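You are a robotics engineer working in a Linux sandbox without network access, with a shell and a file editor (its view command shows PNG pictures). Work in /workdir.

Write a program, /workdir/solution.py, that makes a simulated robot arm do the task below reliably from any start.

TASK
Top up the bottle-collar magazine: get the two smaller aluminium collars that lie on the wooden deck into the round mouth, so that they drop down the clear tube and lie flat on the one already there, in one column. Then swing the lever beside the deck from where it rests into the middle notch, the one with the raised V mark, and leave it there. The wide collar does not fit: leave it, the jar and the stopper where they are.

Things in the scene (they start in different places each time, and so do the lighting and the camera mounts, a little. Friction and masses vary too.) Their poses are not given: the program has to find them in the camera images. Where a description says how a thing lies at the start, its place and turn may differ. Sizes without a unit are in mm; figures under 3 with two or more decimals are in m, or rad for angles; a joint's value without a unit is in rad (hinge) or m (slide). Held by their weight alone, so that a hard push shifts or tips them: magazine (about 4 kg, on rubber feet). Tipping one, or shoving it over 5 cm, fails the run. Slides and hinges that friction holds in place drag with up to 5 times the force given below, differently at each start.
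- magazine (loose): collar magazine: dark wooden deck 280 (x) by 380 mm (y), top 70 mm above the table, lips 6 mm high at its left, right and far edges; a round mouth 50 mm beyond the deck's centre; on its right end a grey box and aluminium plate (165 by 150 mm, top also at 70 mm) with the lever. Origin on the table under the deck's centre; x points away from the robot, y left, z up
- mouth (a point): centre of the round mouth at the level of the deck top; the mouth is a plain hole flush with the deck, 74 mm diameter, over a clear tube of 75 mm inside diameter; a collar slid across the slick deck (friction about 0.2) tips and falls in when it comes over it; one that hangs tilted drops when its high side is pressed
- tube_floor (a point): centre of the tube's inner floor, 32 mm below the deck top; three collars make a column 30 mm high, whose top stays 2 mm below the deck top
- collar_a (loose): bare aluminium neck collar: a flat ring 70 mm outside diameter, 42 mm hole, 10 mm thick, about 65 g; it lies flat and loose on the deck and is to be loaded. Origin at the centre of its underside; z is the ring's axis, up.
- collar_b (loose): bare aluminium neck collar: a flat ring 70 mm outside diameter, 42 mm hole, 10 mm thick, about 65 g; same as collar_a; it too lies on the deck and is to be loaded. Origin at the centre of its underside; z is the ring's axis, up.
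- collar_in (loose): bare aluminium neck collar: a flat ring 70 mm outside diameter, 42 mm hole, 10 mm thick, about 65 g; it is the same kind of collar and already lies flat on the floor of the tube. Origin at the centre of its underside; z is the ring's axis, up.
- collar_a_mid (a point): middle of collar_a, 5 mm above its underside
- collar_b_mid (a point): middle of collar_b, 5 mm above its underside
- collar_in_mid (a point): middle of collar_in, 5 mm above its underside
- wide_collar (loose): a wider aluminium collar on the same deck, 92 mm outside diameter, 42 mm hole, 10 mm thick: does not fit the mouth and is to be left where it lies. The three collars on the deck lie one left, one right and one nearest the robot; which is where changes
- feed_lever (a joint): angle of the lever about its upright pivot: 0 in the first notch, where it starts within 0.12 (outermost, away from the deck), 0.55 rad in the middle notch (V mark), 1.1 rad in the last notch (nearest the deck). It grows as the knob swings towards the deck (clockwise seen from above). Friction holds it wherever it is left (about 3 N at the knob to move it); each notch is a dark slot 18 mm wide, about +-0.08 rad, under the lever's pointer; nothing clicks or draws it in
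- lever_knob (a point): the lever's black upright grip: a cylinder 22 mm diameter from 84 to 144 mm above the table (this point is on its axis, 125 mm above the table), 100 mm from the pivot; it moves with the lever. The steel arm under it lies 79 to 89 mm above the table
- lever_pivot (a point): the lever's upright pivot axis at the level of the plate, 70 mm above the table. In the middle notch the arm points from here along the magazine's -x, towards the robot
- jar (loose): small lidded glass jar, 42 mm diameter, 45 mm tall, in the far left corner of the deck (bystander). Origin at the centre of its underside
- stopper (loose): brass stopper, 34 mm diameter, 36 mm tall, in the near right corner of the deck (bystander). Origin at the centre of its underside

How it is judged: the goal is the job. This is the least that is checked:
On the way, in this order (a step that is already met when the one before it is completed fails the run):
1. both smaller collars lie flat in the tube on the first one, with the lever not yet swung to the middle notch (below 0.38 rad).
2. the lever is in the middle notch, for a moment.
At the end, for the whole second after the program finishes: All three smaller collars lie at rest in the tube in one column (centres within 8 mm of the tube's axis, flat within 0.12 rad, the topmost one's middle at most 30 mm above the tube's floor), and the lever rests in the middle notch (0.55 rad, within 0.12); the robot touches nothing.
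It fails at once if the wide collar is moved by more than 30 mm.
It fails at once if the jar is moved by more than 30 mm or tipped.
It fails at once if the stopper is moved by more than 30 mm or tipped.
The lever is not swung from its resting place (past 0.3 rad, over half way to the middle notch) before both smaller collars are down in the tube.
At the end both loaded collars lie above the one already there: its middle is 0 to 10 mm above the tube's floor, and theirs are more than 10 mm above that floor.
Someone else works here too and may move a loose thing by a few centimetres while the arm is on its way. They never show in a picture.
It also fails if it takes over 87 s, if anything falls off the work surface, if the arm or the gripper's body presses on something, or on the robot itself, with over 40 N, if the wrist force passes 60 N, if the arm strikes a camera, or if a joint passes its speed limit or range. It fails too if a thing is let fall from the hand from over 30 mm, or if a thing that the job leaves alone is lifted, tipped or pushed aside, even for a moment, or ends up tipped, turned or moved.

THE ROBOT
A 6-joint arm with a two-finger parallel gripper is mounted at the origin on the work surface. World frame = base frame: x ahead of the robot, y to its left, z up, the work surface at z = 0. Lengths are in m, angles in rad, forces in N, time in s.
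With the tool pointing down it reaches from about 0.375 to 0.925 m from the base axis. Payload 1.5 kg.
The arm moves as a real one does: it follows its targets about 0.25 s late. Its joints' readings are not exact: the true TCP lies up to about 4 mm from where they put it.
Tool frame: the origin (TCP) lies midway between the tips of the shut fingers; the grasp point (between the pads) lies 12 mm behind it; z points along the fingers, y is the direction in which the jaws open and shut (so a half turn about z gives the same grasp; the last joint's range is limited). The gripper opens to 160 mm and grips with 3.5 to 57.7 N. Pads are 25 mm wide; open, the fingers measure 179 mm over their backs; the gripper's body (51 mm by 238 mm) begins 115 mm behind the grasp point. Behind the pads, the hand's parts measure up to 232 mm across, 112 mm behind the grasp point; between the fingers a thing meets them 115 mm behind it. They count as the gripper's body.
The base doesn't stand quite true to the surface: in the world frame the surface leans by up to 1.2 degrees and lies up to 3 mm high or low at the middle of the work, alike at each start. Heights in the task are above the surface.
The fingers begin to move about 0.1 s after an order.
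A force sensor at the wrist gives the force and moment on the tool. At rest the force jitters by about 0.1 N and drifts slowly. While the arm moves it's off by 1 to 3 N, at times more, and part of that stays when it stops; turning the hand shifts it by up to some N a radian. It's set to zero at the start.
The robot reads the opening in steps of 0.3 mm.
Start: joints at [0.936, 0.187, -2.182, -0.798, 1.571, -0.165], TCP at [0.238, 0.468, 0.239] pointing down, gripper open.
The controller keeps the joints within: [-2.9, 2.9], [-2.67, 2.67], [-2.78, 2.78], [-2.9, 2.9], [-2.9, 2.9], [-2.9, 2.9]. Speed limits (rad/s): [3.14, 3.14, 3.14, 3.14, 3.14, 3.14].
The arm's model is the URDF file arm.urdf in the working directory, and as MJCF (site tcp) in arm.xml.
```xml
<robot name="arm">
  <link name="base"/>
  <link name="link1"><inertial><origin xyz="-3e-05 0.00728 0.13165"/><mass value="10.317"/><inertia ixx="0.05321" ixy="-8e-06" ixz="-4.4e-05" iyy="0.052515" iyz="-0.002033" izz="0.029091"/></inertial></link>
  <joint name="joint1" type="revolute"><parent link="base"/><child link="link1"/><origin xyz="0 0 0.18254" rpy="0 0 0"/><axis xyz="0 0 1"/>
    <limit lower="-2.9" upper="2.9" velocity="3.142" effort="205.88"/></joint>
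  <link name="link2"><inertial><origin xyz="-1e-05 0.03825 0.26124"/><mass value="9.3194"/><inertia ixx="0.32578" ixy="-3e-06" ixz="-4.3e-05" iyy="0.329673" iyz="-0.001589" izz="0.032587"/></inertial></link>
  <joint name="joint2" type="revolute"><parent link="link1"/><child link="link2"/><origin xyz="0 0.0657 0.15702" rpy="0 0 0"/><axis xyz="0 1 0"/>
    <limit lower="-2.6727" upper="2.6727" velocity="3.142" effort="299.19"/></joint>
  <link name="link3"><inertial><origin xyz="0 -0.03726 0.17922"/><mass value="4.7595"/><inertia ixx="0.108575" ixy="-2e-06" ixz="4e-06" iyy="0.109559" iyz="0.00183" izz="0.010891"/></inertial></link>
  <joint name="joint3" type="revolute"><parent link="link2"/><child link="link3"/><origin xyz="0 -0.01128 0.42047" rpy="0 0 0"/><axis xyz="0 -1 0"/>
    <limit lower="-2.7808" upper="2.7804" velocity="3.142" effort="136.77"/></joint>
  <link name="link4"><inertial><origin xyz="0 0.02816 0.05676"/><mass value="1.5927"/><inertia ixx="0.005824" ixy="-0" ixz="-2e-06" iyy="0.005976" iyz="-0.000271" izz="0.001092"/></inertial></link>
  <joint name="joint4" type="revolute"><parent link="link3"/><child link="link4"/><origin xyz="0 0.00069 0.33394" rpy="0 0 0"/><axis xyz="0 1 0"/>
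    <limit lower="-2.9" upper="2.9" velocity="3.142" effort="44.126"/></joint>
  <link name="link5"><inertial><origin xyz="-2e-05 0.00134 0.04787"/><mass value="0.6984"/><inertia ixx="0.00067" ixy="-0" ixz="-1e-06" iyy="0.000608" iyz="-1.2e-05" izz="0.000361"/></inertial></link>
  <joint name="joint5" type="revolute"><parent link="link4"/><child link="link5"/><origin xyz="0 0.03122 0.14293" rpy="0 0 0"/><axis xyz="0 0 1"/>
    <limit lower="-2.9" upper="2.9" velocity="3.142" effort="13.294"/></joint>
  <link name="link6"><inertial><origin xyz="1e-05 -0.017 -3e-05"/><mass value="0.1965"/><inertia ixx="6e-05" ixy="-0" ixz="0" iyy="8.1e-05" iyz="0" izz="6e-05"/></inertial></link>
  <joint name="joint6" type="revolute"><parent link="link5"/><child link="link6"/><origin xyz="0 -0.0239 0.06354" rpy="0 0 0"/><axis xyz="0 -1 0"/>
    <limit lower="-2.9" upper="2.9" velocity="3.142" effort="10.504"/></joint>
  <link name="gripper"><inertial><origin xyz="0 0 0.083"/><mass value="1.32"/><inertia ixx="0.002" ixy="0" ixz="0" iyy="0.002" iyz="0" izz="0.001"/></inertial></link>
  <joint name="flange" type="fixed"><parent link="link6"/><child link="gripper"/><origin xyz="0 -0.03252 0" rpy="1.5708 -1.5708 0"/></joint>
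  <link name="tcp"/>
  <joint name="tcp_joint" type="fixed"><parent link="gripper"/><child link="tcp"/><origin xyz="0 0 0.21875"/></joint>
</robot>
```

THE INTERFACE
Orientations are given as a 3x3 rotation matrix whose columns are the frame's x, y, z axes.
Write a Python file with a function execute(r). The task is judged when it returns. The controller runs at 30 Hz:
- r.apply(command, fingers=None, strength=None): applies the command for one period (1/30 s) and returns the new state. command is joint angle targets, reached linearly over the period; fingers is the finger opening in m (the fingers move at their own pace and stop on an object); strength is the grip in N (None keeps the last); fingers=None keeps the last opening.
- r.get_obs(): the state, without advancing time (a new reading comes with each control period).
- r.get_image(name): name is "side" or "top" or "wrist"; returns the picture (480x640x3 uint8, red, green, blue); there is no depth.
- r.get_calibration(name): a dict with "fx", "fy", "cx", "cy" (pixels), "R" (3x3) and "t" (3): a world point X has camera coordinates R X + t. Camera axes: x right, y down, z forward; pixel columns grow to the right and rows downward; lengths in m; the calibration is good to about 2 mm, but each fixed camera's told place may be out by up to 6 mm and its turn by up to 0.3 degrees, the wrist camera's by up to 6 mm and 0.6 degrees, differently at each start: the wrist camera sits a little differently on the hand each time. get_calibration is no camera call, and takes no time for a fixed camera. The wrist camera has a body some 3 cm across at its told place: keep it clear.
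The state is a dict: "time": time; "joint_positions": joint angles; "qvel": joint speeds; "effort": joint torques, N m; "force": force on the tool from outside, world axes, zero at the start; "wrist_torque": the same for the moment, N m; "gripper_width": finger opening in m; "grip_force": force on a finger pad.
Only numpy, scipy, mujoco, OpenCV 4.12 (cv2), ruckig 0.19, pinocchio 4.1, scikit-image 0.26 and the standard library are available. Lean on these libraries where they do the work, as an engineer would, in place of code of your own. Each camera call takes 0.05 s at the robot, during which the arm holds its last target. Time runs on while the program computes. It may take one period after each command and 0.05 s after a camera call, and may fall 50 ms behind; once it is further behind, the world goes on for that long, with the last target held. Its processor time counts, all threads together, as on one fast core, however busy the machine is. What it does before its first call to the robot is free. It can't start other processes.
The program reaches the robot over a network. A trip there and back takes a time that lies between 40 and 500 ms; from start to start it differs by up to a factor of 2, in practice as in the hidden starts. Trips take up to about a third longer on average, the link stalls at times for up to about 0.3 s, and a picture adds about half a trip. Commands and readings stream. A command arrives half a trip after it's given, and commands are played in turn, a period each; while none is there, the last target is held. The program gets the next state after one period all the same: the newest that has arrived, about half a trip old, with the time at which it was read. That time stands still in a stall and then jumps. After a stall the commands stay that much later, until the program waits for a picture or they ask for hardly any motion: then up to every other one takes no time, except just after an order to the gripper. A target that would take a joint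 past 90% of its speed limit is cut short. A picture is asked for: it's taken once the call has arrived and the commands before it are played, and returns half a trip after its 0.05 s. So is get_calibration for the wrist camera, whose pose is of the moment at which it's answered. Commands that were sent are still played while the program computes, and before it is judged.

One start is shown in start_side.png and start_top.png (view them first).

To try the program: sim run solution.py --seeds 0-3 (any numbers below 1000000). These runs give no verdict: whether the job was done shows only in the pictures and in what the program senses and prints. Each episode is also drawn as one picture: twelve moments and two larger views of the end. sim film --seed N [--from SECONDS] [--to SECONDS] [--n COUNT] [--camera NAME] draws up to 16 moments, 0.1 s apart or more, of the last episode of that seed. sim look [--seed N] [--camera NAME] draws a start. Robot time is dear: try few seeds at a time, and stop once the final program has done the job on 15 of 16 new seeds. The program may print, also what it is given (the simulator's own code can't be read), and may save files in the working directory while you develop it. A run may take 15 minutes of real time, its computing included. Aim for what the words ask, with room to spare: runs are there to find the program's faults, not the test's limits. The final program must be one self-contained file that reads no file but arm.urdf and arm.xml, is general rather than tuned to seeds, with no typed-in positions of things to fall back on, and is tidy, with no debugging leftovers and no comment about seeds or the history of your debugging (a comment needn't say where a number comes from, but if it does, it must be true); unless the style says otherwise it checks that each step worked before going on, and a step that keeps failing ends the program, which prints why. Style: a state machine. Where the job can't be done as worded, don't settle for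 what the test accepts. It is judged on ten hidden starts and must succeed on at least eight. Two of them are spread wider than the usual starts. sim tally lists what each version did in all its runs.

View /workdir/start_side.png

View /workdir/start_top.png

```bash
cd /workdir; ls -la; cat arm.xml; sim --help; sim run --help; nproc
```

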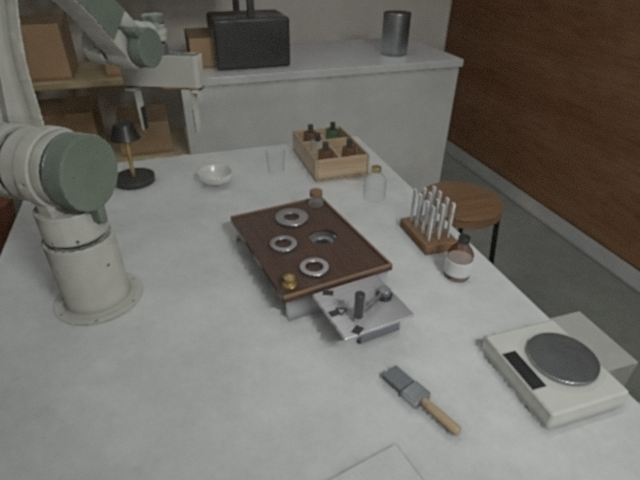

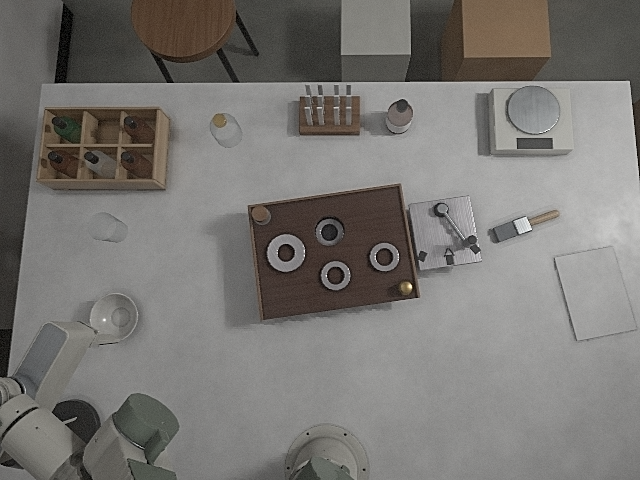

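```text
total 820
drwxr-xr-x  3 agent agent   4096 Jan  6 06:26 .
drwxr-xr-x 23 root  root    4096 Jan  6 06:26 ..
-rw-r--r--  1 agent agent   3054 Jan  1  1970 arm.urdf
-rw-r--r--  1 agent agent   2090 Jan  1  1970 arm.xml
drwxr-xr-x  2 agent agent   4096 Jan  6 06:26 pics
-rw-r--r--  1 agent agent 371785 Jan  1  1970 start_side.png
-rw-r--r--  1 agent agent 444403 Jan  1  1970 start_top.png
<mujoco model="arm">
  <compiler angle="radian" eulerseq="XYZ"/>
  <worldbody>
    <body name="link1" pos="0 0 0.18254" euler="0 0 0">
      <joint name="joint1" axis="0 0 1" range="-2.9 2.9" armature="4.97"/>
      <inertial pos="-3e-05 0.00728 0.13165" mass="10.317" fullinertia="0.05321 0.052515 0.029091 -8e-06 -4.4e-05 -0.002033"/>
      <body name="link2" pos="0 0.0657 0.15702" euler="0 0 0">
        <joint name="joint2" axis="0 1 0" range="-2.6727 2.6727" armature="8.31"/>
        <inertial pos="-1e-05 0.03825 0.26124" mass="9.3194" fullinertia="0.32578 0.329673 0.032587 -3e-06 -4.3e-05 -0.001589"/>
        <body name="link3" pos="0 -0.01128 0.42047" euler="0 0 0">
          <joint name="joint3" axis="0 -1 0" range="-2.7808 2.7804" armature="2.73"/>
          <inertial pos="0 -0.03726 0.17922" mass="4.7595" fullinertia="0.108575 0.109559 0.010891 -2e-06 4e-06 0.00183"/>
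          <body name="link4" pos="0 0.00069 0.33394" euler="0 0 0">
            <joint name="joint4" axis="0 1 0" range="-2.9 2.9" armature="0.348"/>
            <inertial pos="0 0.02816 0.05676" mass="1.5927" fullinertia="0.005824 0.005976 0.001092 -0 -2e-06 -0.000271"/>
            <body name="link5" pos="0 0.03122 0.14293" euler="0 0 0">
              <joint name="joint5" axis="0 0 1" range="-2.9 2.9" armature="0.0732"/>
              <inertial pos="-2e-05 0.00134 0.04787" mass="0.6984" fullinertia="0.00067 0.000608 0.000361 -0 -1e-06 -1.2e-05"/>
              <body name="link6" pos="0 -0.0239 0.06354" euler="0 0 0">
                <joint name="joint6" axis="0 -1 0" range="-2.9 2.9" armature="0.0437"/>
                <inertial pos="1e-05 -0.017 -3e-05" mass="0.1965" fullinertia="6e-05 8.1e-05 6e-05 -0 0 0"/>
                <body name="gripper" pos="0 -0.03252 0" euler="1.5708 -1.5708 0">
                  <inertial pos="0 0 0.083" mass="1.32" diaginertia="0.002 0.002 0.001"/>
                  <site name="tcp" pos="0 0 0.21875"/>
                </body>
              </body>
            </body>
          </body>
        </body>
      </body>
    </body>
  </worldbody>
</mujoco>usage: sim [-h] {run,look,film,tally} ...

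positional arguments:
  {run,look,film,tally}

options:
  -h, --help            show this help message and exit
usage: sim run [-h] [--seeds SEEDS] [--film] program

positional arguments:
  program

options:
  -h, --help     show this help message and exit
  --seeds SEEDS
  --film
4
```

```bash
cd /workdir; sim look --help; sim film --help; for s in 1 2 3; do sim look --seed $s --camera top; done; sim look --seed 1 --camera wrist; ls pics; python -c "
import cv2
a=cv2.imread('start_top.png')[160:340,230:500];b=cv2.imread('start_side.png')[180:360,190:460]
cv2.imwrite('z.png',cv2.resize(cv2.vconcat([a,b]),None,fx=4,fy=4,interpolation=cv2.INTER_CUBIC))"
```

View /workdir/z.png

```text
usage: sim look [-h] [--seed SEED] [--camera CAMERA]

options:
  -h, --help       show this help message and exit
  --seed SEED
  --camera CAMERA
usage: sim film [-h] [--seed SEED] [--from START] [--to STOP] [--n N]
                [--camera CAMERA]

options:
  -h, --help       show this help message and exit
  --seed SEED
  --from START
  --to STOP
  --n N
  --camera CAMERA
picture: /workdir/pics/look_1.png
picture: /workdir/pics/look_2.png
picture: /workdir/pics/look_3.png
picture: /workdir/pics/look_4.png
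look_1.png
look_2.png
look_3.png
look_4.png
```

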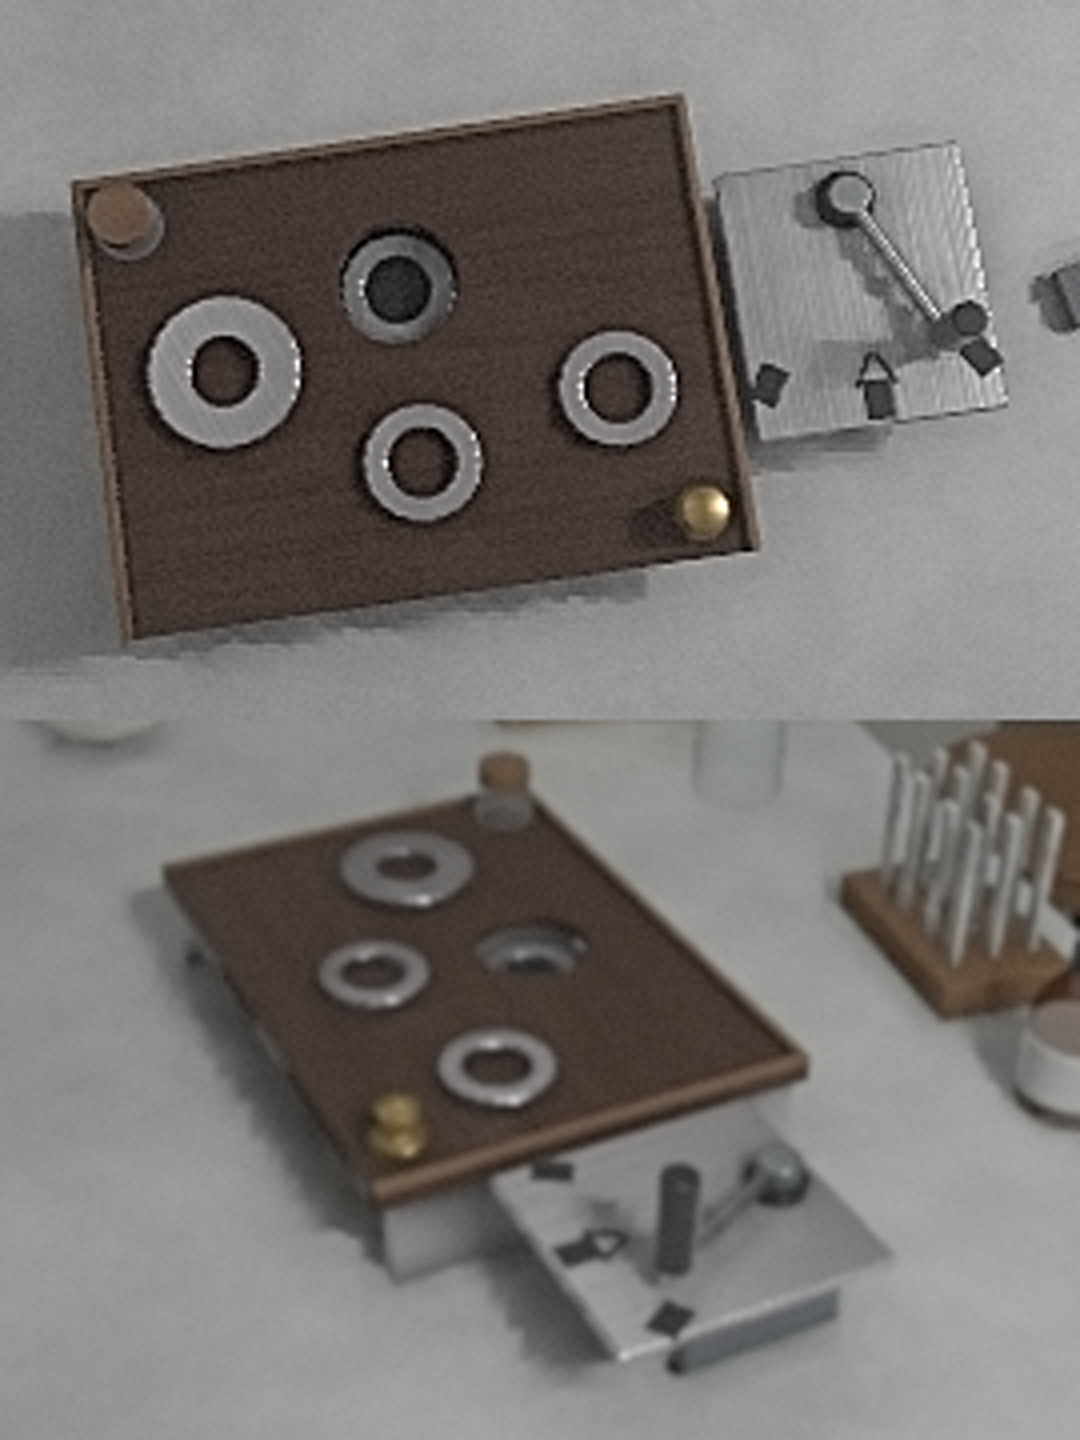

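```bash
cd /workdir; python -c "
import cv2
i=[cv2.imread(f'pics/look_{k}.png') for k in (1,2,3,4)];print([x.shape for x in i])
cv2.imwrite('z.png',cv2.vconcat([cv2.hconcat(i[:2]),cv2.hconcat(i[2:])]))"
```

View /workdir/z.png

```text
[(480, 640, 3), (480, 640, 3), (480, 640, 3), (480, 640, 3)]
```

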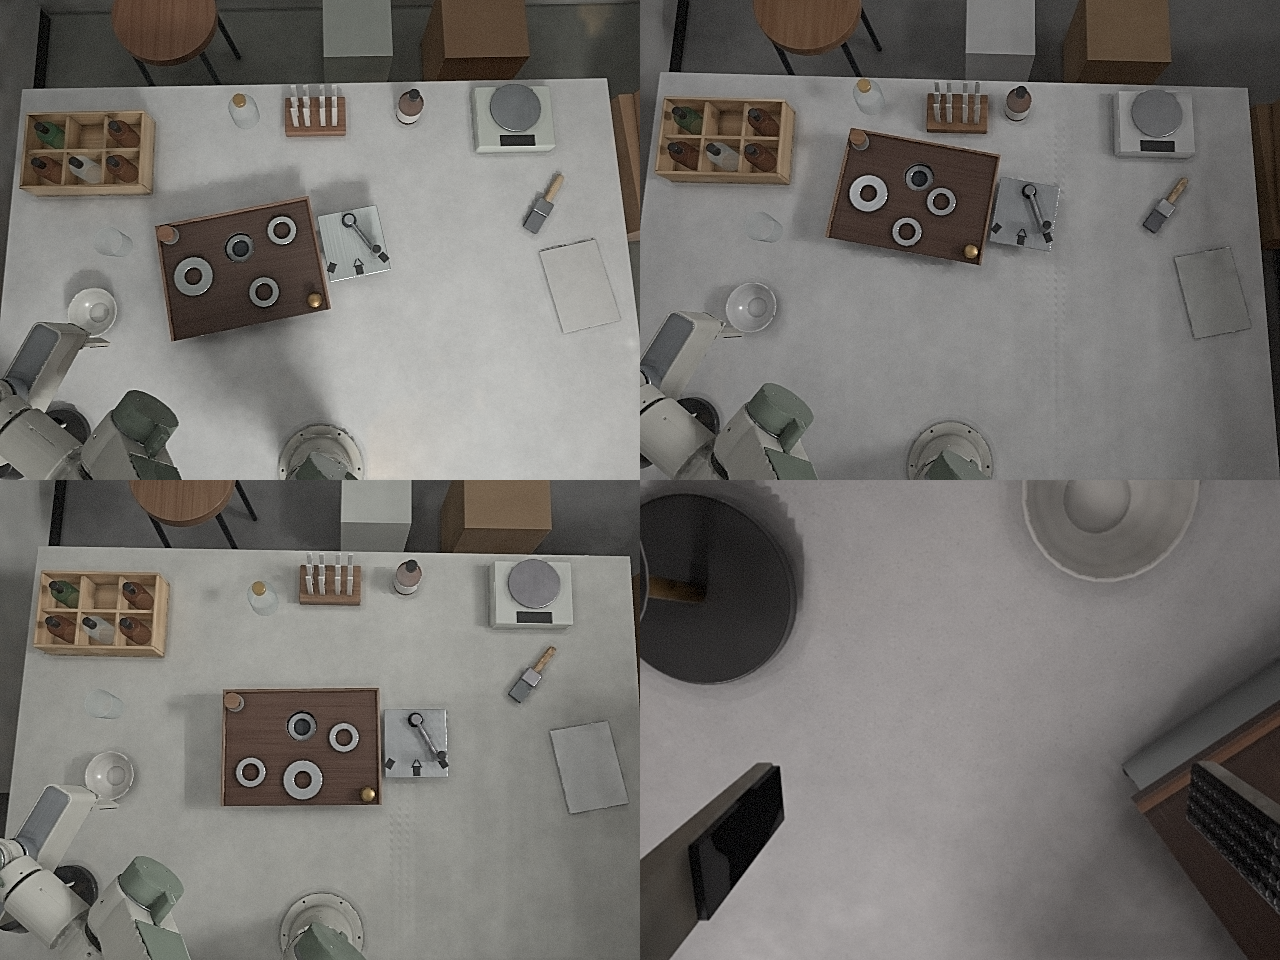

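```bash
mkdir -p /workdir/dev /workdir/data; cd /workdir; cat > dev/probe1.py <<'E'
import numpy as np, mujoco, pickle, cv2
from scipy.spatial.transform import Rotation as Rot
m=mujoco.MjModel.from_xml_path('arm.xml'); d=mujoco.MjData(m)
def fk(q):
    d.qpos[:]=q; mujoco.mj_kinematics(m,d); return d.site_xpos[0].copy(), d.site_xmat[0].reshape(3,3).copy()
def ik(p,R,q):
    q=np.array(q,float);J=np.zeros((6,6))
    for _ in range(50):
        P,Q=fk(q); mujoco.mj_comPos(m,d); mujoco.mj_jacSite(m,d,J[:3],J[3:],0)
        e=np.r_[p-P,Rot.from_matrix(R@Q.T).as_rotvec()]
        if np.abs(e).max()<1e-7: break
        s=np.linalg.solve(J.T@J+1e-6*np.eye(6),J.T@e); q+=s*min(1,.3/np.abs(s).max())
    return q
def execute(r):
    np.set_printoptions(precision=4,suppress=True)
    o=r.get_obs(); q=np.array(o['joint_positions']); print(o); p0,R0=fk(q); print(p0,R0)
    shots=[];log=[]
    def snap(n):
        t=r.get_obs()['time'];im=r.get_image(n);c=r.get_calibration(n);o=r.get_obs();shots.append((n,im,c,o,q.copy()));print(n,t,o['time'])
        return c
    for n in('top','side','wrist'):
        c=snap(n);print(c, -np.array(c['R']).T@c['t'])
    Rc=np.array(c['R']);print('cam in tool',R0.T@(-Rc.T@c['t']-p0),R0.T@Rc.T)
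    off=R0.T@(-Rc.T@c['t']-p0)
    def go(p,R,T,f=None):
        nonlocal q
        q1=ik(np.array(p),R,q);q0=q.copy();n=int(T*30)
        for i in range(1,n+25):
            s=min(1,i/n);s=s**3*(10-15*s+6*s*s);q=q0+(q1-q0)*s;o=r.apply(q,fingers=f);log.append((q.copy(),o))
        print(q1)
    y0=np.arctan2(R0[1,0],R0[0,0]);print('yaw',y0)
    base=np.round(y0/np.pi)*np.pi
    def RR(y): return Rot.from_euler('z',y).as_matrix()@np.diag([1,-1,-1.])
    go([.57,.05,.27],RR(base),2.2);snap('wrist')
    go([.57,.05,.17],RR(base),1,.08);snap('wrist')
    go([.57,.05,.17],RR(base),.5,0.0);snap('wrist');snap('side');snap('top')
    go([.57,.05,.17],RR(base+np.pi/2),1.5,.03);snap('wrist')
    go([.57,.05,.17],RR(base-np.pi/2),2.5,.16);snap('wrist')
    go([.57,-.22,.22],RR(base),1.5);snap('wrist')
    pickle.dump((shots,log),open('data/p1.pkl','wb'))
E
sim run dev/probe1.py --seeds 3; python -c "
import pickle,cv2
s,l=pickle.load(open('data/p1.pkl','rb'))
i=[x[1][...,::-1] for x in s[3:]]
cv2.imwrite('z.png',cv2.vconcat([cv2.hconcat(i[k:k+2]) for k in (0,2,4,6)]))"
```

View /workdir/z.png

```text
seed 3: ran (18.43 s)
  peaks (forces smoothed over 0.04 s; joint_speed as a share of its limit): {'wrist_N': 1.13, 'joint_speed': 0.75}
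  printed:
    {'time': 0.0, 'joint_positions': array([ 0.9357,  0.1924, -2.1895, -0.7918,  1.5708, -0.1652]), 'qvel': array([-0.0007, -0.0004,  0.0024, -0.0018, -0.0003, -0.0005]), 'effort': array([  0.2115, -31.9928,  19.455 ,  -5.0665,   0.0308,  -0.0087]), 'force': array([0., 0., 0.]), 'wrist_torque': array([-0.0037,  0.0006,  0.0028]), 'grip_force': 0.0, 'gripper_width': 0.1598}
    [0.2339 0.463  0.231 ] [[ 0.4527  0.8916 -0.0114]
     [ 0.8915 -0.4528 -0.0155]
     [-0.019  -0.0032 -0.9998]]
    top 0.0 0.1583
    {'fx': 491.0480819359594, 'fy': 491.0480819359594, 'cx': 333.3212655216359, 'cy': 232.482526817733, 'R': array([[ 0.0233, -0.9997, -0.0113],
           [-0.989 , -0.0214, -0.1464],
           [ 0.1461,  0.0146, -0.9892]]), 't': array([-0.0334,  0.5378,  1.1867])} [ 0.3592 -0.0391  1.2522]
    side 0.1583 0.3833
    {'fx': 468.065411000973, 'fy': 468.065411000973, 'cx': 313.942608642093, 'cy': 243.01354006731785, 'R': array([[ 0.9409, -0.3383,  0.016 ],
           [-0.1647, -0.4984, -0.8512],
           [ 0.2959,  0.7982, -0.5246]]), 't': array([-0.5247,  0.1561,  1.0544])} [ 0.2074 -0.9414  0.6944]
    wrist 0.3833 0.6917
    {'fx': 531.9601083502594, 'fy': 531.9601083502594, 'cx': 320.8816287480514, 'cy': 236.774172560903, 'R': array([[ 0.8914, -0.4532, -0.0025],
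           [-0.4369, -0.8607,  0.2613],
           [-0.1206, -0.2318, -0.9652]]), 't': array([0.0145, 0.4672, 0.5716])} [0.2601 0.5412 0.4297]
    cam in tool [ 0.0778 -0.0128 -0.2001] [[-0.0005 -0.97   -0.2429]
     [ 1.     -0.0006  0.0005]
     [-0.0007 -0.2429  0.97  ]]
    yaw 1.1009602610315734
    [-0.064   0.2274 -2.0007 -0.6573  1.5708 -0.064 ]
    wrist 3.7 4.025
    [-0.064   0.4249 -2.1265 -0.9807  1.5708 -0.064 ]
    wrist 5.825 6.15
    [-0.064   0.4249 -2.1265 -0.9807  1.5708 -0.064 ]
    wrist 7.4417 7.7833
    side 7.7833 7.9917
    top 7.9917 8.2083
    [-0.064   0.4249 -2.1265 -0.9807  1.5708 -1.6348]
    wrist 10.5083 10.8333
    [-0.064   0.4249 -2.1265 -0.9807  1.5708  1.5068]
    wrist 14.1333 14.45
    [-0.5101  0.3892 -1.9555 -0.7739  1.5708 -0.5101]
    wrist 16.7583 17.075
seed 3 drawn, picture: /workdir/pics/film_1_3.png
1 run
```

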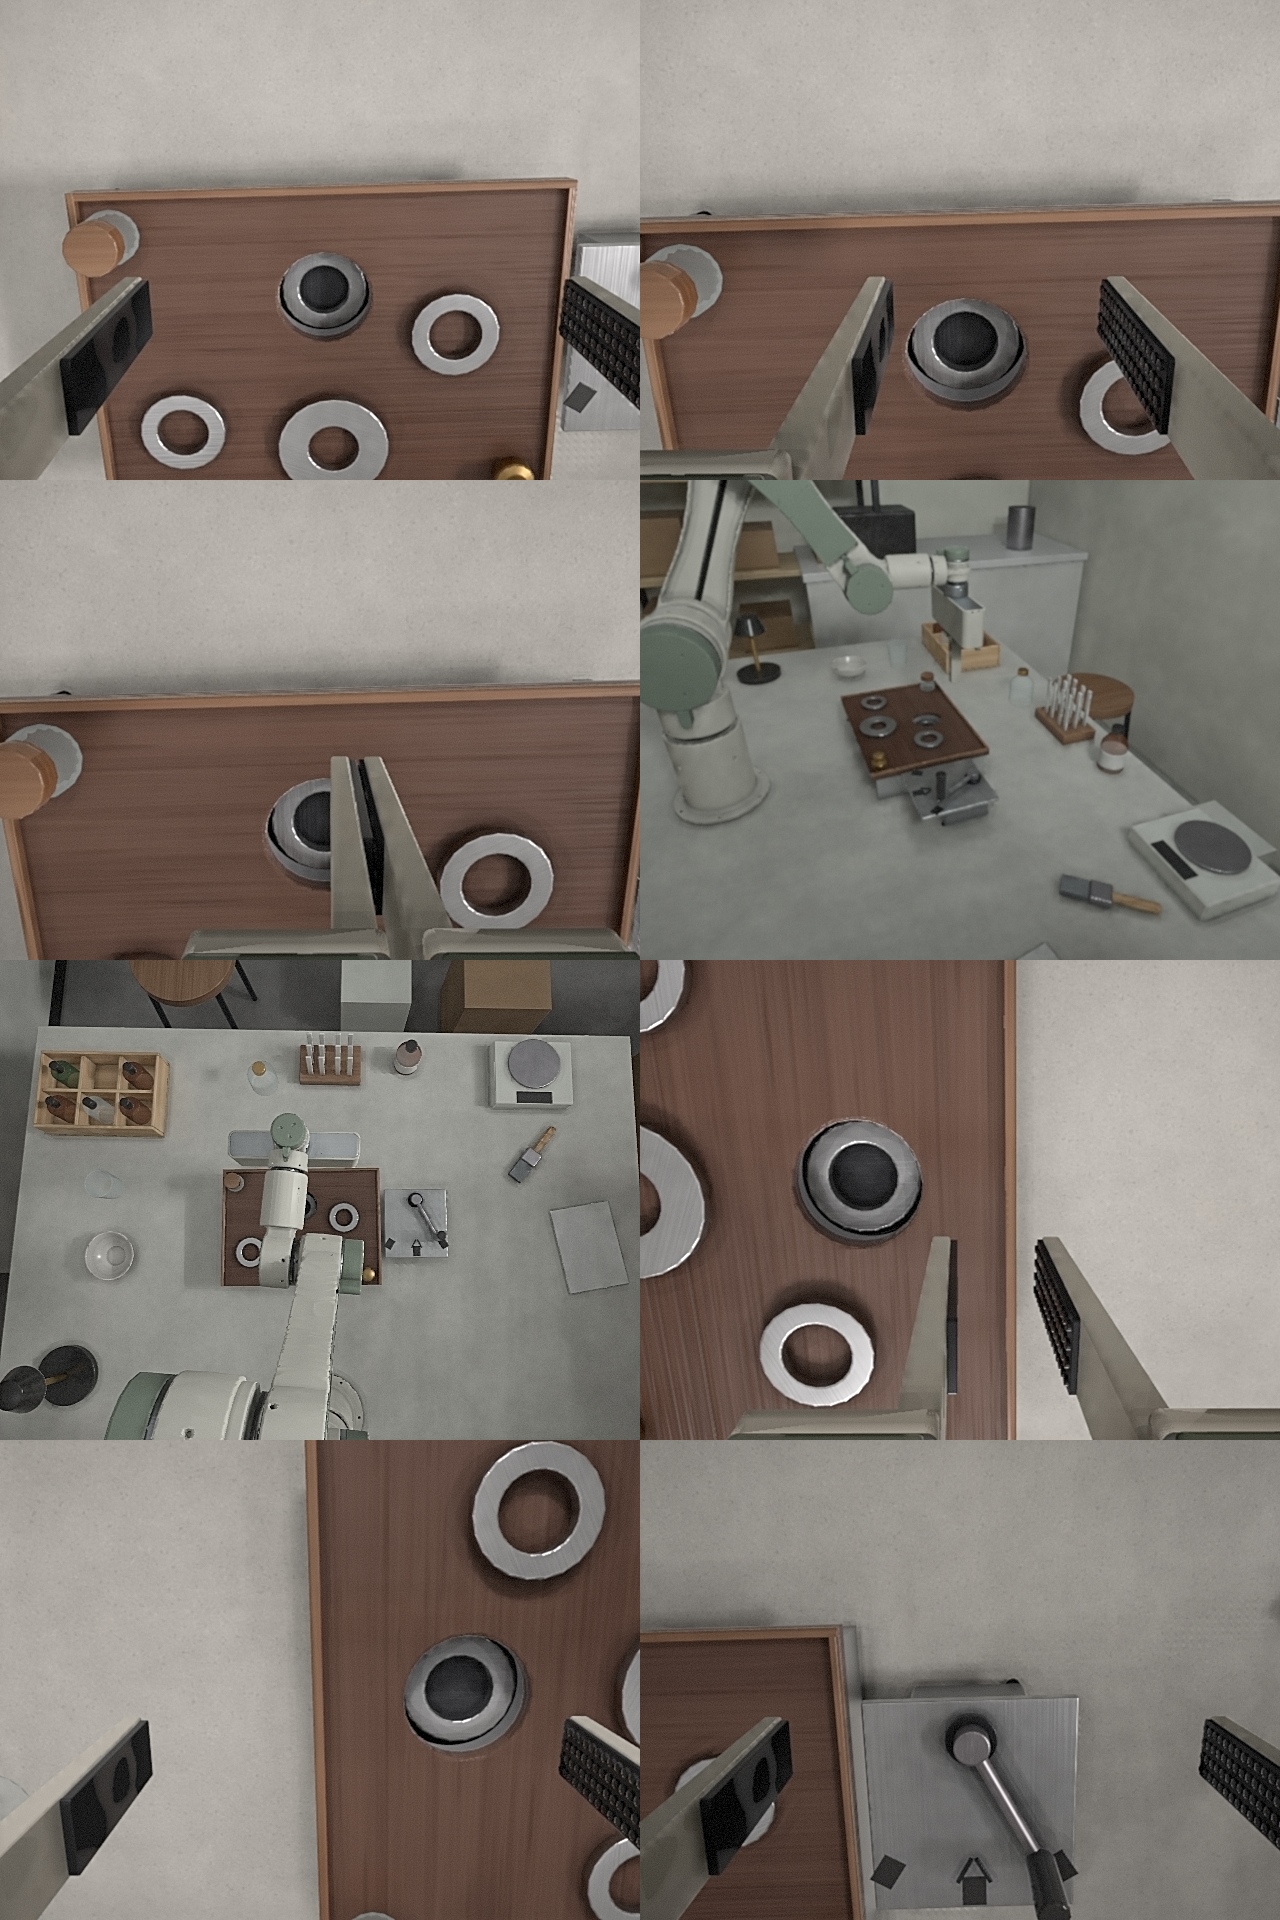

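```bash
cd /workdir; python -c "
import pickle,cv2,numpy as np
np.set_printoptions(precision=4,suppress=True,linewidth=150)
s,l=pickle.load(open('data/p1.pkl','rb'))
i=[x[1][...,::-1] for x in s]
f=lambda a:cv2.resize(a,None,fx=3,fy=3,interpolation=cv2.INTER_CUBIC)
cv2.imwrite('z.png',cv2.vconcat([f(i[4][260:460,140:600]),f(i[8][260:460,180:640]),f(i[10][210:480,100:560])]))
for x in s: print(x[0],x[3]['joint_positions']-x[4],x[3]['gripper_width'],x[3]['force'])
for q,o in l[90:150:2]: print(o['time'],q[1],o['joint_positions'][1],o['gripper_width'],o['force'])
"
```

View /workdir/z.png

```text
top [ 0.      0.     -0.0001  0.0001  0.      0.    ] 0.1598 [-0.1837  0.1648 -0.0245]
side [ 0.      0.     -0.0001  0.0001  0.     -0.    ] 0.1598 [-0.2126  0.0943 -0.2125]
wrist [ 0.      0.     -0.0001  0.0001  0.     -0.    ] 0.1598 [-0.1669 -0.1436 -0.1091]
wrist [ 0.     -0.0001 -0.      0.      0.     -0.    ] 0.1598 [-0.2799 -0.3894 -0.4476]
wrist [ 0.     -0.0001  0.0001  0.      0.     -0.    ] 0.0799 [ 0.029  -0.2397 -0.4781]
wrist [ 0. -0.  0. -0.  0. -0.] 0.00034 [ 0.1653 -0.3511 -0.3742]
side [ 0.  0.  0. -0.  0. -0.] 0.00034 [ 0.1094 -0.3019 -0.359 ]
top [ 0. -0.  0.  0.  0. -0.] 0.00034 [-0.0356 -0.4176 -0.4275]
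wrist [ 0. -0.  0. -0. -0.  0.] 0.029920000000000002 [-0.2716 -0.071  -0.3417]
wrist [-0.0002  0.     -0.     -0.      0.0001 -0.    ] 0.1598 [-0.4038 -0.3364 -0.4213]
wrist [ 0.0001  0.     -0.0001 -0.      0.      0.    ] 0.1598 [-0.2029 -0.2965 -0.483 ]
4.0583 0.2275050579579255 0.22737665197049073 0.1598 [-0.2164 -0.3247 -0.4657]
4.1167 0.22912619322332495 0.22738527743160555 0.1598 [-0.2586 -0.2878 -0.5066]
4.1917 0.23444586944678628 0.2273766081880999 0.1598 [-0.2306 -0.1663 -0.5093]
4.2583 0.2445642855208976 0.227465271538017 0.15844000000000003 [-0.1652 -0.2565 -0.4422]
4.325 0.2596453008551932 0.22774808109123243 0.14892 [-0.3206 -0.4118 -0.3967]
4.3917 0.2791037032727646 0.22900325502195487 0.13634000000000002 [-0.5987 -0.425  -0.2576]
4.4583 0.30179247690687117 0.23236828481789826 0.12308000000000001 [-0.4    -0.3691  0.6452]
4.525 0.3261900700975506 0.23905179836102147 0.10948000000000001 [-0.1607 -0.1593  0.8285]
4.5917 0.35058766328823 0.24997392723613995 0.09588 [ 0.1892 -0.3981  0.695 ]
4.6583 0.3732764369223365 0.2649317910335925 0.08466000000000001 [-0.0074 -0.1752  0.2965]
4.725 0.3927348393399078 0.2831136517015888 0.08126 [ 0.0316  0.021  -0.1975]
4.7917 0.4078158546742036 0.30379199799990914 0.08024 [ 0.2126 -0.4573 -0.3682]
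4.8583 0.4179342707483149 0.3258920669292527 0.0799 [ 0.1631  0.0954 -0.8897]
4.925 0.42325394697177626 0.34800087786431044 0.0799 [ 0.3917 -0.2994 -1.4086]
4.9917 0.4248750822371756 0.3686737794388611 0.0799 [-0.4123 -0.4162 -1.0965]
5.0583 0.42494462495086494 0.38664069891507674 0.0799 [ 0.2096 -0.495  -0.9172]
5.125 0.42494462495086494 0.40100209628105055 0.0799 [ 0.2163 -0.5233 -1.1365]
5.1917 0.42494462495086494 0.4111974563041939 0.0799 [-0.1091 -0.2677 -1.0116]
5.2583 0.42494462495086494 0.4170306107259566 0.0799 [ 0.0257 -0.4983 -0.8997]
5.325 0.42494462495086494 0.41994577038855124 0.0799 [ 0.0656 -0.3674 -0.5149]
5.3917 0.42494462495086494 0.4214181210248539 0.0799 [-0.1069 -0.3469 -0.331 ]
5.45 0.42494462495086494 0.42220071874997916 0.0799 [ 0.0223 -0.3019 -0.2346]
5.525 0.42494462495086494 0.4229387183730526 0.0799 [ 0.0804 -0.392  -0.4439]
5.5833 0.42494462495086494 0.4233825782684089 0.0799 [ 0.0198 -0.2959 -0.4279]
5.6583 0.42494462495086494 0.42385191121915194 0.0799 [-0.013  -0.3891 -0.408 ]
5.725 0.42494462495086494 0.42414942500949243 0.0799 [ 0.117  -0.5762 -0.1749]
5.7917 0.42494462495086494 0.42439797410117625 0.0799 [-0.0212 -0.3096 -0.3452]
6.1833 0.42494462495086494 0.42489820233176173 0.0799 [ 0.1071 -0.3109 -0.3164]
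6.25 0.42494462495086494 0.4249162733917761 0.0799 [-0.0512 -0.4636 -0.3243]
6.3167 0.42494462495086494 0.4249201190812771 0.0799 [-0.0088 -0.2707 -0.3523]
```

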